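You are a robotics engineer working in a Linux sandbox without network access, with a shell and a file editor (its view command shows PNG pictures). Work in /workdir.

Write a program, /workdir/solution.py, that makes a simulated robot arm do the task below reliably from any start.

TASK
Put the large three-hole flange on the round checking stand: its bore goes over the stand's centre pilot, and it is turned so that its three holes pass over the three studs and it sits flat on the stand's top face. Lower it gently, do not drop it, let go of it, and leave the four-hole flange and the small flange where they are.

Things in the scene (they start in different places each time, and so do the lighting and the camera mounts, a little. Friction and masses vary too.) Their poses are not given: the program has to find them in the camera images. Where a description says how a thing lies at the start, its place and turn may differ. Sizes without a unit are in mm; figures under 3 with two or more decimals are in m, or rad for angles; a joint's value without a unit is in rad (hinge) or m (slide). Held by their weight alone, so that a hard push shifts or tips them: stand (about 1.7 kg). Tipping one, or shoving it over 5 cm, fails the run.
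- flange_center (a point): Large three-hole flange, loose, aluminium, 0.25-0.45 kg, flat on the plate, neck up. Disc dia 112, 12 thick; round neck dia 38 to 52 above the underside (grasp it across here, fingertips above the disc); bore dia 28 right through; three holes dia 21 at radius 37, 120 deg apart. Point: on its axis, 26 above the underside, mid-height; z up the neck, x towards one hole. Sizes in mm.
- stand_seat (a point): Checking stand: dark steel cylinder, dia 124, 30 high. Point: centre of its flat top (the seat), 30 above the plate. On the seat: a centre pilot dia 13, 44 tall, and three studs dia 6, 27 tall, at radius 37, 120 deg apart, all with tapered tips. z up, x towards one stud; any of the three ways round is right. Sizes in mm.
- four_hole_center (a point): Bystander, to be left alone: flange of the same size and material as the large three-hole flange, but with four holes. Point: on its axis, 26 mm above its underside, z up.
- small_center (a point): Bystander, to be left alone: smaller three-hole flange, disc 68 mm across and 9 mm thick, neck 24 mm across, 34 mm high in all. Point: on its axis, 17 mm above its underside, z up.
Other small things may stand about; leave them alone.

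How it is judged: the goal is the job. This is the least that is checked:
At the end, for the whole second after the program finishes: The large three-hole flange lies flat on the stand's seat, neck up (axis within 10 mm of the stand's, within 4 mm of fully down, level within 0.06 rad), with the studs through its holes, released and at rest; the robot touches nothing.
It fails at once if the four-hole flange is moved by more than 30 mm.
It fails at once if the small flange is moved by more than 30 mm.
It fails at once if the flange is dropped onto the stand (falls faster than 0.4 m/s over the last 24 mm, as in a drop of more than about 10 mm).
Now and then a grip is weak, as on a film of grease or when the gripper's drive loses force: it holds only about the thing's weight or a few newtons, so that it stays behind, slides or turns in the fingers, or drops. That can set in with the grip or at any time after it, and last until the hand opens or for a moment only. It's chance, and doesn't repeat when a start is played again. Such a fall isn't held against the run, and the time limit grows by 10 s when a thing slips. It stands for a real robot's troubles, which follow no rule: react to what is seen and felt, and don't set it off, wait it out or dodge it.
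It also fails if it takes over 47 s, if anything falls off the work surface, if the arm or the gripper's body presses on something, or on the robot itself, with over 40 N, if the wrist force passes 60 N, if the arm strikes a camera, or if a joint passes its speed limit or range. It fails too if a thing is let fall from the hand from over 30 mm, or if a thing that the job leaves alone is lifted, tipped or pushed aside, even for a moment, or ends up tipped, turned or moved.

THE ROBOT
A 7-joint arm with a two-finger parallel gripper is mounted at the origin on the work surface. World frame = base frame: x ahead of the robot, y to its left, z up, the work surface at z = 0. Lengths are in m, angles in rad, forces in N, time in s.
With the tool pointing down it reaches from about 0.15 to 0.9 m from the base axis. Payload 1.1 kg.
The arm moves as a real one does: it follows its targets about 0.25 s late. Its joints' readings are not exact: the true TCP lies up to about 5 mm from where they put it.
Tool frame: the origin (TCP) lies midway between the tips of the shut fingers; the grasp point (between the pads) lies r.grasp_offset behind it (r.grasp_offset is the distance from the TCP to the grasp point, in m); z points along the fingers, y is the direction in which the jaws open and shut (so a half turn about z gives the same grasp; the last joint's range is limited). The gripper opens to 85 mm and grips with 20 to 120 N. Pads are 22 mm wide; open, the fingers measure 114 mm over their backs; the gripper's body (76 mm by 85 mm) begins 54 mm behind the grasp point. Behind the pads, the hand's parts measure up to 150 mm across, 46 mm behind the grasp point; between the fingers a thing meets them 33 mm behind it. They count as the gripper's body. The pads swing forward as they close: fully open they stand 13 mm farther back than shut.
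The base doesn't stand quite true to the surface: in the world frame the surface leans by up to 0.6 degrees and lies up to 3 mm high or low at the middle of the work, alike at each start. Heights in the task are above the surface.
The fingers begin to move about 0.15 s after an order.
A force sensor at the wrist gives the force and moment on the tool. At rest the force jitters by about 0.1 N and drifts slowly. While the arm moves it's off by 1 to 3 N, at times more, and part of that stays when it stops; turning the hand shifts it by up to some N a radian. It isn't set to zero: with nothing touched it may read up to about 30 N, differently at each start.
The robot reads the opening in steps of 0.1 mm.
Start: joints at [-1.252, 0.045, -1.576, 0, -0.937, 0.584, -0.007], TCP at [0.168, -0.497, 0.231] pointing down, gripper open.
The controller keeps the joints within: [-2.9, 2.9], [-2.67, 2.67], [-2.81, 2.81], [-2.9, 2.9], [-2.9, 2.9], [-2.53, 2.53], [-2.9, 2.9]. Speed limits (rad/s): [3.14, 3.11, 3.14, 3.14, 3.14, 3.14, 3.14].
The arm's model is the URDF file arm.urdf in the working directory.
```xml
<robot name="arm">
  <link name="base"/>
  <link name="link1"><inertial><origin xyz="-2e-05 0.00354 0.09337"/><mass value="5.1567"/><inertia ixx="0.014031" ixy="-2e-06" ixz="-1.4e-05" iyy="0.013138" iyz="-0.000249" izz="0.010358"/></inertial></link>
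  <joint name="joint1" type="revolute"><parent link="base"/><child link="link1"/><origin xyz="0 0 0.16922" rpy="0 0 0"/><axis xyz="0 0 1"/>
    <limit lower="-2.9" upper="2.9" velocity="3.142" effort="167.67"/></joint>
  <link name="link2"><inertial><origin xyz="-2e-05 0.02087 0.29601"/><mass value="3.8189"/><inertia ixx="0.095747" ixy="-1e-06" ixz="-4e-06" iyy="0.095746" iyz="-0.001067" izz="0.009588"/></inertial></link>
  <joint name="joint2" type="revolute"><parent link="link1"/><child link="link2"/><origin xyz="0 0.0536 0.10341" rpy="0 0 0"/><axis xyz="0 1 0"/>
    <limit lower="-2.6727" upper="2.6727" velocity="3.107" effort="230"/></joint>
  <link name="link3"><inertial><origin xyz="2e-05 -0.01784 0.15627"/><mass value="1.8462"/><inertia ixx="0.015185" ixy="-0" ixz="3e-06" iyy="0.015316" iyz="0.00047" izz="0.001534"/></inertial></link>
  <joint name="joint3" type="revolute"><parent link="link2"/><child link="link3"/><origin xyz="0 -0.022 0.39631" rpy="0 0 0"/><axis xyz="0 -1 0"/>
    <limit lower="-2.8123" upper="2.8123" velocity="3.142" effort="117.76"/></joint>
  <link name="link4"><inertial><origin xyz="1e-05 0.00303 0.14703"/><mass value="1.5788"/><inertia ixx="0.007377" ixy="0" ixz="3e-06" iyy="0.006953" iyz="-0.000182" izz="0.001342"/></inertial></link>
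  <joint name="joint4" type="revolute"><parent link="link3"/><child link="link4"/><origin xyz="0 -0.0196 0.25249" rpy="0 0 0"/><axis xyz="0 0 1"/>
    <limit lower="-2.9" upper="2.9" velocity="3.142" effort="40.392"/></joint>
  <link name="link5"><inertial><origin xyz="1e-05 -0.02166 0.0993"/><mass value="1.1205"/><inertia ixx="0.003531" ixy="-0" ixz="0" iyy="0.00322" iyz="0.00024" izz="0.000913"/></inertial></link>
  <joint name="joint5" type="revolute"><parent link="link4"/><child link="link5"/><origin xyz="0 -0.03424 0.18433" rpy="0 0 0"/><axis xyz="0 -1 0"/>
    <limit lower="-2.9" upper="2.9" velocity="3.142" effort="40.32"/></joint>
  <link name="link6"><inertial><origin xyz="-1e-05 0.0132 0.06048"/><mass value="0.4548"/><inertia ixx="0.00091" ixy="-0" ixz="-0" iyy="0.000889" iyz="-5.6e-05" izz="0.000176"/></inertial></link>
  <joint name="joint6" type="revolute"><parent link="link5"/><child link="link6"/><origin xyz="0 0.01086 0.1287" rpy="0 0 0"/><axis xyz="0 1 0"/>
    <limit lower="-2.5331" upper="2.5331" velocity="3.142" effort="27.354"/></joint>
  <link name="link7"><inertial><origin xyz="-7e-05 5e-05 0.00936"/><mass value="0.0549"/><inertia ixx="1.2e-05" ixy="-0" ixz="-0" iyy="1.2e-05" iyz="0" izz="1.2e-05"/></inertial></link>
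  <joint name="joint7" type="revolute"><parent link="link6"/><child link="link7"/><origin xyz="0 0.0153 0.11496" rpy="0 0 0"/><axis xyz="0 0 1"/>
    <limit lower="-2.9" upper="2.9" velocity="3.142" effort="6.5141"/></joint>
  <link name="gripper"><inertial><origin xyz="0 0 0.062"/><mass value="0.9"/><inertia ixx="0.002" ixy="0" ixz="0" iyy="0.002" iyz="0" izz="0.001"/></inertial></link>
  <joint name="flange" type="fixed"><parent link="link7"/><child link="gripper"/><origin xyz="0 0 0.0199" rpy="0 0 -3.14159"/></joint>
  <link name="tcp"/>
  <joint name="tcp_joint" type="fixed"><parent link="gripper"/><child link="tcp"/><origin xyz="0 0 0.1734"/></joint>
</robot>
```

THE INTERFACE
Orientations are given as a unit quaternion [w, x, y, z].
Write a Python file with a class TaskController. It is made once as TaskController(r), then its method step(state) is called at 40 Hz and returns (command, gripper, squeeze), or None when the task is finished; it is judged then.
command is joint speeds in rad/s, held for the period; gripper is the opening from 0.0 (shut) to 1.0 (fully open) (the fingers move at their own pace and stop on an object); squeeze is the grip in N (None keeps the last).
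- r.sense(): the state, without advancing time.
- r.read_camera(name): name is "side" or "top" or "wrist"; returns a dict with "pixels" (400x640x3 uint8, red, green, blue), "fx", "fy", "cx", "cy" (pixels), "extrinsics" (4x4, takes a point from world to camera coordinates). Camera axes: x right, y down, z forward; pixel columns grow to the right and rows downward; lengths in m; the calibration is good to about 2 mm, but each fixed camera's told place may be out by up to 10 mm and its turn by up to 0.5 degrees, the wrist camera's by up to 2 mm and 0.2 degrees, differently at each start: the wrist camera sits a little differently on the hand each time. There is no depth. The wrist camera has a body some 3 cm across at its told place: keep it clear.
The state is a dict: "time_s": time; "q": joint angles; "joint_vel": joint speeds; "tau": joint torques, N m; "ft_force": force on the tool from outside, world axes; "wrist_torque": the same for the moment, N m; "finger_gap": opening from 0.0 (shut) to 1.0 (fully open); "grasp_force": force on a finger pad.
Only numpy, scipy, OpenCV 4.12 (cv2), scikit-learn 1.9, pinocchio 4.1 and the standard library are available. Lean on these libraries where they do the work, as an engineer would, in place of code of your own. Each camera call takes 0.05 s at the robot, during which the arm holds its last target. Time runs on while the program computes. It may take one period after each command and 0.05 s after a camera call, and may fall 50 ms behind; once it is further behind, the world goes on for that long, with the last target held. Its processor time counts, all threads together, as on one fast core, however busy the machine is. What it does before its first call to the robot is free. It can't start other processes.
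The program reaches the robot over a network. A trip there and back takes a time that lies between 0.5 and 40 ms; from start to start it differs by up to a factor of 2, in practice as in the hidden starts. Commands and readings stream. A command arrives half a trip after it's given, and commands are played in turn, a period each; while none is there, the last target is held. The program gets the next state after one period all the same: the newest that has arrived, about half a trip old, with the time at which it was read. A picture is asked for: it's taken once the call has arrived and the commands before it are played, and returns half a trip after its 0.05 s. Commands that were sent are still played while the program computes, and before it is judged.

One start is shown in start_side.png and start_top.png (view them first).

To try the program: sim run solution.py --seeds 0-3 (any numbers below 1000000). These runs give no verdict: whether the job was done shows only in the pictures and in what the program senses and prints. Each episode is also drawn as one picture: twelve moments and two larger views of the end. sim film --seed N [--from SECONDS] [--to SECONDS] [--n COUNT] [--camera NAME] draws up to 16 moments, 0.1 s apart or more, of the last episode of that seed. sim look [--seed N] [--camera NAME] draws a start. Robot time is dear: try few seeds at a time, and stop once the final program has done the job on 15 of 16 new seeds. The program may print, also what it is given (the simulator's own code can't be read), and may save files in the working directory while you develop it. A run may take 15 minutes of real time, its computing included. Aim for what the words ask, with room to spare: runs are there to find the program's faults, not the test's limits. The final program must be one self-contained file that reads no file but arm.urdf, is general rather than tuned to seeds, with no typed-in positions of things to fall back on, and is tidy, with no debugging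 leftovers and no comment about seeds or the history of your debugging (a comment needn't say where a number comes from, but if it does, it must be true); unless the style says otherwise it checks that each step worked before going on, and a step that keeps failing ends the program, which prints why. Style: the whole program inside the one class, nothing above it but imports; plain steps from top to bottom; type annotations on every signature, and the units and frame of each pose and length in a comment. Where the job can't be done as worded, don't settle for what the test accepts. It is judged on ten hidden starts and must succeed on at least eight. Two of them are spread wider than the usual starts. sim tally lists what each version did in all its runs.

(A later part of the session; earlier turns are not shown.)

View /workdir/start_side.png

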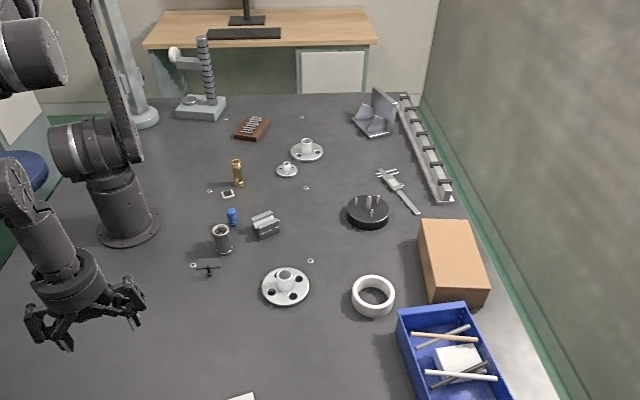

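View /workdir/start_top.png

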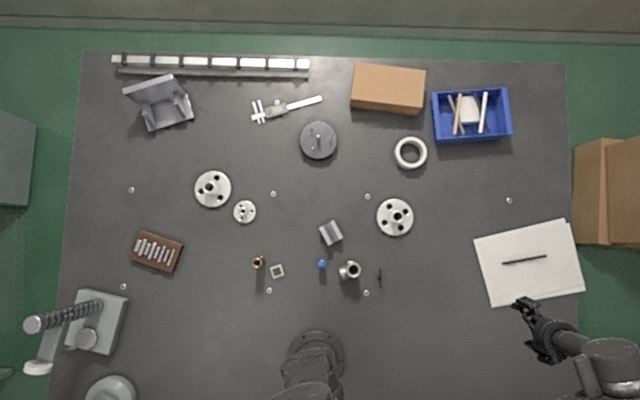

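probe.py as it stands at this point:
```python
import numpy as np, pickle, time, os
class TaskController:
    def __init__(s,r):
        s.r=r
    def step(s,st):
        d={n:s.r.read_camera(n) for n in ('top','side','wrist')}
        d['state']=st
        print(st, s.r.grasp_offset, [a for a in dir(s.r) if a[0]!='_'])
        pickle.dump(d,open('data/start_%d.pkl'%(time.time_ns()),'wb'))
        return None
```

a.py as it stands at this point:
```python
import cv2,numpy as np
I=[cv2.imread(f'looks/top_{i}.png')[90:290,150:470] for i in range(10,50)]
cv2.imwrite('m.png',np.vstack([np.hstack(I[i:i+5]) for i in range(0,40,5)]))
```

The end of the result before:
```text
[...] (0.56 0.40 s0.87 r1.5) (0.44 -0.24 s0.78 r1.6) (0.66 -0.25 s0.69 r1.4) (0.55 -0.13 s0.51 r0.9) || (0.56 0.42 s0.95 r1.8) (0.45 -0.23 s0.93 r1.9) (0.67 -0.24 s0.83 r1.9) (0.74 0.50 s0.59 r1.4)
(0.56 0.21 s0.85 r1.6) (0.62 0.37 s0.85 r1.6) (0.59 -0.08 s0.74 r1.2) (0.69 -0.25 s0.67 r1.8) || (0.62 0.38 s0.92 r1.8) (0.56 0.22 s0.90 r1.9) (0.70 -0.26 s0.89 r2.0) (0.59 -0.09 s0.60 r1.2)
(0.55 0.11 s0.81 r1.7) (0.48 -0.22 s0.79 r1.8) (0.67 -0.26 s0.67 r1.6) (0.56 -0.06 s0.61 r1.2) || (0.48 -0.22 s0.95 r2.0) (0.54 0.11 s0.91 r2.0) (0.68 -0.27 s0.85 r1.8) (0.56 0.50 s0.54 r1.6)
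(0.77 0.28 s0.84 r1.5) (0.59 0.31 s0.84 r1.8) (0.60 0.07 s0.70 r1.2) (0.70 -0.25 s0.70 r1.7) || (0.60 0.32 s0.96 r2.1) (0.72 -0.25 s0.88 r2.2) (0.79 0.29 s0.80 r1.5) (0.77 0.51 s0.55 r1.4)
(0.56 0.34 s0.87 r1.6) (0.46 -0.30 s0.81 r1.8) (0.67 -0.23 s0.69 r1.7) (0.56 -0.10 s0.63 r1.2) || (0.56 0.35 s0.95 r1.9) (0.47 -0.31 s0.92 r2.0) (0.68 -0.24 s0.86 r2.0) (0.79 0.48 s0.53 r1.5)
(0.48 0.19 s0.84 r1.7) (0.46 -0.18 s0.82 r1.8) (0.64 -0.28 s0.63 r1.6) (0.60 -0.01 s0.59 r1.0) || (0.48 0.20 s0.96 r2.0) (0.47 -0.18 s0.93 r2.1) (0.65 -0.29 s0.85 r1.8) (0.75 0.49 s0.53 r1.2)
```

```bash
cd /workdir; sed '/^if __name__/,$d' coarse.py > probe.py; cat >> probe.py <<'E'
import pickle,time,pinocchio as pin
class TaskController:
    def __init__(s,r):
        s.r=r;s.m=pin.buildModelFromUrdf('arm.urdf');s.d=s.m.createData();s.f=s.m.getFrameId('tcp');s.g=1.;s.gen=s.run();s.log=[];s.pics=[]
    def step(s,st):
        s.st=st
        v=next(s.gen,None)
        if v is None:
            pickle.dump((s.pics,s.log),open('data/probe_%d.pkl'%time.time_ns(),'wb'));return None
        s.q=s.q+v/40;s.log.append(dict(st,qc=s.q))
        return v,s.g,60.
    def fk(s,q):
        pin.framesForwardKinematics(s.m,s.d,q);return s.d.oMf[s.f].copy()
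    def move(s,p,yaw,T,wait=.5):
        A=s.fk(s.q);R=pin.rpy.rpyToMatrix(np.pi,0,yaw);w=pin.log3(R@A.rotation.T);n=int(T*40)
        for i in range(1,n+1):
            u=i/n;u=u**3*(10-15*u+6*u*u);q=s.q.copy()
            for _ in range(3):
                C=s.fk(q);e=np.r_[A.translation+u*(p-A.translation)-C.translation,pin.log3(pin.exp3(u*w)@A.rotation@C.rotation.T)]
                J=pin.computeFrameJacobian(s.m,s.d,q,s.f,pin.LOCAL_WORLD_ALIGNED);q+=J.T@np.linalg.solve(J@J.T+1e-5*np.eye(6),e)
            yield (q-s.q)*40
        yield from s.wait(wait)
    def wait(s,t):
        for _ in range(int(t*40)): yield np.zeros(7)
    def snap(s,tag,n='wrist'):
        c=s.r.read_camera(n);s.pics.append(dict(c,tag=tag,name=n,st=s.st));return c
    def run(s):
        s.q=np.array(s.st['q']);c=s.snap('start','top');s.snap('start','side')
        S=min(rings(c,.062,.03,4),key=lambda t:t[2])[0];F=[t[0] for t in rings(c,.056,.012,2)]
        def at(P,back,z):
            y=np.arctan2(P[1],P[0]);return np.array([P[0]-back*np.cos(y),P[1]-back*np.sin(y),z]),y
        yield from s.move(*at(S,.02,.13),2);s.snap('stand')
        yield from s.move(*at(S,.05,.10),.6);s.snap('stand')
        yield from s.move(*at(F[1],.03,.11),1.5);s.snap('flange')
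        yield from s.move(*at(F[0],.03,.11),1.5);c=s.snap('flange')
        P=min(rings(c,.056,.012,2),key=lambda t:np.linalg.norm(t[0]-F[0]))[0];print(P,F[0])
        yield from s.move(*at(P,0,.08),.6,0)
        yield from s.move(*at(P,0,.022),.9);s.snap('pre')
        s.g=0;yield from s.wait(.9);s.snap('grip')
        yield from s.move(*at(P,0,.11),1);s.snap('held')
        yield from s.move(*at(P,0,.026),1,0)
        yield from s.move(*at(P,0,.0215),.7)
        s.g=1;yield from s.wait(.6)
E
sim run probe.py --seeds 1,20,24 || true; ls data
```

```text
seed 1: ran (16.56 s)
  peaks (forces smoothed over 0.04 s; joint_speed as a share of its limit): {'wrist_N': 21.94, 'joint_speed': 0.44}
  printed:
    [0.468 0.333 0.012] [0.456 0.348 0.012]
seed 20: ran (16.56 s)
  peaks (forces smoothed over 0.04 s; joint_speed as a share of its limit): {'wrist_N': 19.5, 'joint_speed': 0.27}
  printed:
    [0.618 0.198 0.012] [0.612 0.195 0.012]
seed 24: ran (16.56 s)
  peaks (forces smoothed over 0.04 s; joint_speed as a share of its limit): {'wrist_N': 23.44, 'joint_speed': 0.34}
  printed:
    [0.51  0.168 0.012] [0.495 0.183 0.012]
seed 1 drawn, picture: /workdir/pics/film_7_1.png
seed 20 drawn, picture: /workdir/pics/film_7_20.png
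seed 24 drawn, picture: /workdir/pics/film_7_24.png
3 run
probe_1799188483929230366.pkl
probe_1799188485499248949.pkl
probe_1799188485611670399.pkl
start_1799188271933642865.pkl
start_1799188272140873823.pkl
start_1799188272237736833.pkl
start_1799188272958114288.pkl
```

```bash
cd /workdir; cat > a.py <<'E'
import cv2,numpy as np,pickle,glob
np.set_printoptions(precision=2,suppress=True,linewidth=170)
cols=[]
for f in sorted(glob.glob('data/probe*')):
    P,L=pickle.load(open(f,'rb'))
    cols.append(np.vstack([P[i]['pixels'][...,::-1] for i in (2,3,5,8)]))
cv2.imwrite('m.png',np.hstack(cols))
for l in L[::6]: print('%.2f'%l['time_s'],(l['qc']-l['q'])*1000,l['ft_force'],l['wrist_torque'],'%.3f %.1f'%(l['finger_gap'],l['grasp_force']))
E
python a.py
```

View /workdir/m.png

View /workdir/pics/film_7_24.png

```text
0.00 [ 0.02 -0.01 -0.02  0.   -0.   -0.01 -0.  ] [-1.81 -2.15  3.91] [0.1  0.04 0.07] 1.000 0.0
0.25 [ 4.78 -3.67 -4.83  0.   -0.84 -2.06 -1.49] [-1.89 -2.15  3.86] [0.09 0.03 0.07] 1.000 0.0
0.40 [ 26.78 -20.37 -26.82   0.03  -4.81 -11.36  -8.06] [-2.02 -2.33  4.05] [0.07 0.06 0.07] 1.000 0.0
0.55 [ 64.94 -45.39 -59.64   0.07 -11.85 -24.9  -15.67] [-2.36 -2.61  4.24] [0.06 0.06 0.07] 1.000 0.0
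0.70 [115.47 -66.92 -89.74   0.12 -15.7  -37.5  -19.36] [-2.28 -2.78  4.6 ] [0.06 0.07 0.07] 1.000 0.0
0.85 [ 174.21  -76.24 -107.31    0.17  -16.37  -46.03  -13.75] [-1.85 -2.11  3.34] [0.06 0.09 0.07] 1.000 0.0
1.00 [ 231.32  -64.17 -103.44    0.17  -10.14  -47.84    1.12] [-3.77 -2.9   3.8 ] [0.06 0.08 0.09] 1.000 0.0
1.15 [271.1  -29.24 -77.6    0.16   3.34 -43.12  18.07] [-2.24 -1.64  2.88] [0.06 0.08 0.09] 1.000 0.0
1.30 [279.07  17.27 -38.38   0.11  21.4  -33.54  25.43] [-3.51 -3.05  2.54] [0.06 0.08 0.08] 1.000 0.0
1.45 [252.14  60.35   0.68   0.07  36.52 -21.99  19.68] [-1.81 -3.16  3.08] [0.06 0.1  0.1 ] 1.000 0.0
1.60 [200.22  80.87  27.29   0.03  39.31 -11.01   8.26] [-3.48 -3.41  4.38] [0.06 0.07 0.09] 1.000 0.0
1.75 [138.38  74.7   40.39  -0.06  34.16  -3.94  -0.28] [-1.74 -1.24  3.27] [0.07 0.09 0.08] 1.000 0.0
1.90 [79.35 52.85 32.61 -0.1  23.48 -0.58 -3.46] [-1.4  -1.41  4.71] [0.05 0.09 0.09] 1.000 0.0
2.05 [33.5  28.39 19.29 -0.13 12.87 -0.08 -2.82] [-1.57 -1.8   2.88] [0.06 0.11 0.08] 1.000 0.0
2.20 [10.89 11.75  7.56 -0.1   5.02 -0.09 -1.07] [-1.14 -2.04  3.74] [0.04 0.11 0.08] 1.000 0.0
2.35 [ 4.03  4.69  2.2  -0.1   1.93 -0.12 -0.35] [-1.85 -2.03  4.12] [0.02 0.12 0.07] 1.000 0.0
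2.50 [ 1.94  2.16  0.37 -0.09  0.77 -0.1  -0.11] [-1.89 -2.23  4.09] [0.01 0.13 0.07] 1.000 0.0
2.70 [ 0.72  0.39 -2.19 -0.11  0.37 -1.06  0.01] [-1.85 -2.31  3.84] [0.01 0.12 0.07] 1.000 0.0
2.85 [  0.21  -9.95 -29.25  -0.08   1.92 -15.62  -0.14] [-1.9  -2.27  3.71] [0.02 0.13 0.08] 1.000 0.0
3.00 [ -0.19 -26.14 -68.23  -0.05   3.8  -33.65  -0.29] [-0.88 -2.06  4.2 ] [0.01 0.08 0.08] 1.000 0.0
3.15 [ -0.34 -23.43 -58.6   -0.06   4.5  -30.96  -0.26] [-1.55 -2.62  3.64] [0.02 0.13 0.08] 1.000 0.0
3.30 [ -0.38  -9.25 -24.33  -0.04   2.3  -13.74  -0.11] [-1.71 -2.37  4.  ] [0.02 0.14 0.07] 1.000 0.0
3.45 [-0.35 -2.3  -8.12 -0.05  0.7  -4.55 -0.01] [-2.06 -2.59  3.88] [0.02 0.13 0.08] 1.000 0.0
3.60 [-0.38 -0.41 -3.5  -0.08  0.08 -1.32  0.  ] [-1.86 -2.38  3.89] [0.02 0.13 0.08] 1.000 0.0
3.75 [-0.36  0.09 -1.9  -0.08  0.01 -0.37  0.04] [-1.94 -2.26  3.85] [0.01 0.13 0.08] 1.000 0.0
3.95 [-4.21  0.39 -0.83 -0.1  -0.12  0.14 -0.13] [-1.82 -2.22  3.9 ] [0.01 0.13 0.08] 1.000 0.0
4.10 [-21.02   0.89   0.96  -0.05  -0.37   1.19  -0.79] [-1.84 -1.98  3.81] [0.03 0.12 0.08] 1.000 0.0
4.25 [-45.34   2.62   5.19  -0.1   -0.59   3.47  -1.45] [-1.38 -1.58  3.71] [0.05 0.14 0.08] 1.000 0.0
4.40 [-68.23   7.06  13.12  -0.08  -0.26   7.21  -1.88] [-2.   -1.46  3.74] [0.04 0.12 0.08] 1.000 0.0
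4.55 [-83.38  14.94  19.91  -0.07   0.96  10.17  -1.37] [-1.92 -1.9   4.66] [0.04 0.12 0.08] 1.000 0.0
4.70 [-86.44  20.4   23.15  -0.11   3.09  11.24   0.01] [-1.73 -1.32  3.55] [0.03 0.11 0.09] 1.000 0.0
4.85 [-76.61  22.35  24.89  -0.08   4.16  11.5    1.56] [-2.22 -2.29  4.21] [0.02 0.12 0.08] 1.000 0.0
5.00 [-56.64  19.83  21.09  -0.09   3.79   9.58   2.98] [-0.85 -2.14  4.32] [0.03 0.11 0.09] 1.000 0.0
5.15 [-32.84  12.34  12.66  -0.04   2.37   5.85   2.73] [-1.88 -2.73  4.24] [0.02 0.11 0.08] 1.000 0.0
5.30 [-13.34   5.2    4.78  -0.06   1.02   2.51   1.34] [-1.77 -1.99  3.77] [0.02 0.11 0.07] 1.000 0.0
5.45 [-4.51  2.01  1.07 -0.06  0.36  0.89  0.58] [-2.03 -1.95  3.84] [0.04 0.11 0.08] 1.000 0.0
5.60 [-1.8   1.07 -0.17 -0.07  0.16  0.27  0.3 ] [-1.8  -2.26  3.71] [0.04 0.1  0.08] 1.000 0.0
5.75 [-0.88  0.76 -0.58 -0.08  0.02  0.06  0.16] [-1.93 -2.33  3.95] [0.06 0.11 0.09] 1.000 0.0
5.96 [ 3.48 -1.03 -2.38 -0.08 -0.49 -0.49 -0.27] [-1.87 -2.21  3.85] [0.05 0.11 0.09] 1.000 0.0
6.11 [ 34.13 -13.61 -14.96  -0.06  -4.3   -4.27  -2.49] [-1.92 -2.5   3.85] [0.02 0.11 0.09] 1.000 0.0
6.26 [ 95.46 -37.03 -38.07  -0.02 -12.13 -11.61  -5.28] [-2.13 -3.48  4.43] [-0.    0.1   0.09] 1.000 0.0
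6.41 [168.39 -46.18 -45.75   0.42 -16.41 -15.39  -1.22] [-1.7  -3.02  3.66] [-0.01  0.12  0.09] 1.000 0.0
6.56 [233.47 -32.39 -32.44   0.4  -12.51 -11.62   7.12] [-0.39 -3.44  3.75] [-0.02  0.13  0.07] 1.000 0.0
6.71 [263.94   2.31   0.1    0.4   -1.8   -2.65  12.22] [-2.31 -2.24  4.66] [0.01 0.13 0.09] 1.000 0.0
6.86 [246.8   39.7   35.97   0.38   9.71   7.63   6.39] [-1.85 -2.96  3.41] [0.01 0.11 0.08] 1.000 0.0
7.01 [191.15  59.22  56.6    0.38  18.05  17.12  -2.6 ] [-2.08 -0.39  4.59] [0.01 0.12 0.06] 1.000 0.0
7.16 [118.84  49.5   47.86   0.34  14.74  15.19  -7.56] [-0.39 -2.79  2.98] [0.02 0.12 0.07] 1.000 0.0
7.31 [53.4  27.01 26.02  0.36  8.2   8.9  -5.55] [-1.75 -1.51  3.07] [0.02 0.12 0.05] 1.000 0.0
7.46 [17.38 11.11 10.13  0.35  3.46  3.65 -2.36] [-1.55 -2.22  3.86] [0.   0.11 0.05] 1.000 0.0
7.61 [ 6.08  4.49  3.14  0.36  1.3   1.29 -0.87] [-1.82 -2.5   4.07] [-0.04  0.13  0.06] 1.000 0.0
7.76 [ 2.84  2.15  0.68  0.38  0.51  0.44 -0.33] [-1.79 -2.28  3.77] [-0.04  0.13  0.05] 1.000 0.0
7.96 [ 0.47  2.99  0.58  0.37  1.03 -0.02 -0.1 ] [-1.71 -2.3   4.03] [-0.04  0.12  0.06] 1.000 0.0
8.11 [-9.58 33.37 15.67  0.41 14.36 -1.89 -0.36] [-1.71 -2.42  4.19] [-0.05  0.14  0.06] 1.000 0.0
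8.26 [-24.11  73.97  37.52   0.34  30.99  -3.78   0.07] [-2.31 -2.4   4.58] [-0.04  0.15  0.04] 1.000 0.0
8.41 [-21.08  66.46  35.34   0.35  27.44  -4.15   0.79] [-2.25 -3.15  3.59] [-0.04  0.12  0.05] 1.000 0.0
8.56 [-8.53 27.04 14.42  0.37 11.97 -3.19  0.86] [-1.9  -2.31  3.35] [-0.05  0.09  0.06] 1.000 0.0
8.71 [-2.4  14.7  -1.17  0.38  9.19 -8.13  0.84] [-1.73 -2.29  3.88] [-0.04  0.11  0.05] 1.000 0.0
8.86 [ -0.84  24.86 -14.72   0.38  17.23 -20.41   0.83] [-1.52 -2.36  4.35] [-0.04  0.14  0.06] 1.000 0.0
9.01 [ -0.42  36.29 -26.53   0.4   24.74 -29.62   0.57] [-1.22 -1.71  4.4 ] [-0.03  0.1   0.05] 1.000 0.0
9.16 [ -0.23  36.16 -22.64   0.41  25.07 -29.02   0.31] [-2.41 -1.78  3.65] [-0.04  0.14  0.06] 1.000 0.0
9.31 [ -0.08  22.98 -12.9    0.36  16.32 -18.49   0.19] [-1.79 -2.02  3.24] [-0.04  0.13  0.06] 1.000 0.0
9.46 [-0.03  8.7  -5.22  0.36  6.49 -7.37  0.11] [-1.9  -2.36  4.02] [-0.04  0.12  0.05] 1.000 0.0
9.61 [ 0.    3.08 -2.31  0.38  2.04 -2.35  0.08] [-1.69 -2.34  3.76] [-0.04  0.13  0.05] 1.000 0.0
9.76 [-0.02  1.71 -1.54  0.39  0.54 -0.73  0.07] [-1.8  -2.49  4.  ] [-0.05  0.13  0.05] 1.000 0.0
9.91 [-0.01  1.14 -1.15  0.41  0.13 -0.22  0.06] [-1.82 -2.19  3.84] [-0.04  0.11  0.05] 1.000 0.0
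10.11 [-0.02  0.77 -0.94  0.39  0.   -0.05  0.03] [-1.75 -2.19  3.95] [-0.02  0.14  0.05] 1.000 0.0
10.26 [-0.03  0.63 -0.94  0.4  -0.02 -0.06  0.04] [-1.76 -2.36  3.98] [-0.04  0.13  0.05] 0.776 0.0
10.41 [-0.04  0.52 -0.96  0.4  -0.01 -0.08  0.  ] [-1.72 -2.26  3.96] [-0.05  0.12  0.05] 0.515 0.0
10.56 [ 0.03  0.8  -1.26  0.33 -0.33 -0.17 -0.33] [-4.26 -3.13 27.23] [-0.17  0.71  0.06] 0.419 60.6
10.71 [ 0.02  0.8  -1.25  0.32 -0.3  -0.21 -0.36] [-4.18 -3.2  27.21] [-0.18  0.71  0.06] 0.419 60.6
10.86 [ 0.04  0.76 -1.26  0.32 -0.35 -0.18 -0.36] [-4.22 -3.17 27.22] [-0.17  0.72  0.06] 0.419 60.6
11.06 [ 0.02 -4.31  1.03  0.33 -3.81  3.67 -0.35] [-4.19 -3.15 27.19] [-0.18  0.71  0.07] 0.419 60.6
11.21 [  0.02 -23.46  10.45   0.32 -17.31  18.87  -0.34] [-3.17 -2.79 20.11] [-0.11  0.49  0.07] 0.419 60.0
11.36 [  0.04 -47.09  27.59   0.28 -32.58  37.74  -0.35] [-2.2  -2.19 -0.59] [-0.04  0.15  0.06] 0.418 60.1
11.51 [  0.02 -51.68  35.52   0.33 -37.21  45.21  -0.35] [-2.2  -2.49  0.49] [-0.04  0.1   0.05] 0.418 60.2
11.66 [  0.04 -40.22  31.09   0.28 -32.27  40.63  -0.35] [-1.63 -3.3   0.48] [-0.04  0.09  0.06] 0.418 60.2
11.81 [  0.04 -21.94  18.8    0.29 -19.22  24.88  -0.34] [-1.58 -3.25  0.68] [-0.03  0.11  0.05] 0.418 60.2
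11.96 [ 0.03 -7.42  6.54  0.33 -7.53  9.82 -0.36] [-1.89 -2.46  1.31] [-0.03  0.11  0.05] 0.418 60.2
12.11 [ 0.02 -2.15  1.71  0.32 -2.38  3.11 -0.34] [-1.87 -2.32  0.49] [-0.05  0.11  0.05] 0.418 60.2
12.26 [ 0.02 -0.82  0.3   0.31 -0.67  0.93 -0.36] [-1.71 -2.19  0.4 ] [-0.04  0.11  0.06] 0.418 60.2
12.41 [ 0.06 -0.15 -0.36  0.3  -0.21  0.24 -0.16] [-1.85 -2.25  0.51] [-0.04  0.1   0.06] 0.418 60.2
12.61 [ 0.03  3.82 -4.15  0.32  2.93 -4.03 -0.04] [-1.76 -2.4   0.54] [-0.03  0.1   0.05] 0.418 60.2
12.76 [  0.06  18.18 -17.25   0.28  14.68 -19.69  -0.03] [-1.71 -2.38  0.57] [-0.05  0.1   0.07] 0.418 60.2
12.91 [  0.02  39.47 -33.65   0.32  28.9  -36.58   0.  ] [-1.82 -1.99  1.35] [-0.02  0.06  0.05] 0.418 60.2
13.06 [  0.02  48.57 -34.76   0.21  35.26 -43.17   0.03] [-1.33 -2.26  1.15] [-0.05  0.12  0.06] 0.418 60.2
13.21 [  0.05  43.39 -26.52  -0.18  31.68 -37.37   0.  ] [-1.05 -2.32  0.29] [-0.04  0.11  0.06] 0.418 60.2
13.36 [  0.03  26.3  -14.95  -0.15  19.43 -22.48  -0.02] [-1.55 -2.26 -0.59] [-0.04  0.11  0.05] 0.418 60.2
13.51 [ 0.04  9.9  -5.99 -0.15  7.67 -8.84 -0.01] [-1.35 -2.32  0.24] [-0.04  0.1   0.05] 0.418 60.2
13.66 [ 0.05  4.74 -3.18 -0.16  3.2  -3.76 -0.  ] [-1.85 -2.49  0.24] [-0.05  0.11  0.06] 0.418 60.2
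13.81 [ 0.02  5.02 -3.07 -0.17  2.73 -3.17  0.03] [-1.7  -2.65  0.88] [-0.04  0.11  0.05] 0.418 60.2
13.96 [ 0.02  4.88 -2.81 -0.14  2.64 -2.97  0.01] [-1.99 -2.25  0.93] [-0.04  0.11  0.06] 0.418 60.2
14.11 [ 0.04  3.   -1.91 -0.15  1.56 -1.79  0.01] [-1.81 -2.52  0.76] [-0.04  0.11  0.05] 0.418 60.2
14.26 [ 0.03  1.78 -1.52 -0.14  0.91 -1.11  0.03] [-2.99 -2.81  8.43] [-0.11  0.37  0.05] 0.418 60.8
14.41 [ 0.02  1.82 -1.48 -0.16  0.85 -1.17  0.04] [-3.47 -2.96  8.8 ] [-0.14  0.47  0.06] 0.418 60.9
14.56 [ 0.02  1.75 -1.58 -0.15  0.87 -1.2   0.02] [-3.97 -3.09 12.73] [-0.18  0.6   0.05] 0.418 61.2
14.71 [ 0.05  1.74 -1.53 -0.17  0.87 -1.17  0.03] [-3.98 -3.1  12.86] [-0.18  0.6   0.06] 0.418 61.2
14.86 [ 0.07  1.27 -1.23 -0.15 -0.2   0.35  0.09] [-1.31 -2.12  4.47] [-0.03  0.1   0.05] 0.487 0.0
15.01 [ 0.05  0.31 -1.19 -0.13 -0.84  0.7   0.1 ] [-1.6  -2.12  4.06] [-0.04  0.12  0.05] 0.745 0.0
15.16 [ 0.03  0.26 -1.22 -0.16 -0.83  0.7   0.08] [-1.61 -2.32  4.03] [-0.05  0.13  0.05] 0.981 0.0
```

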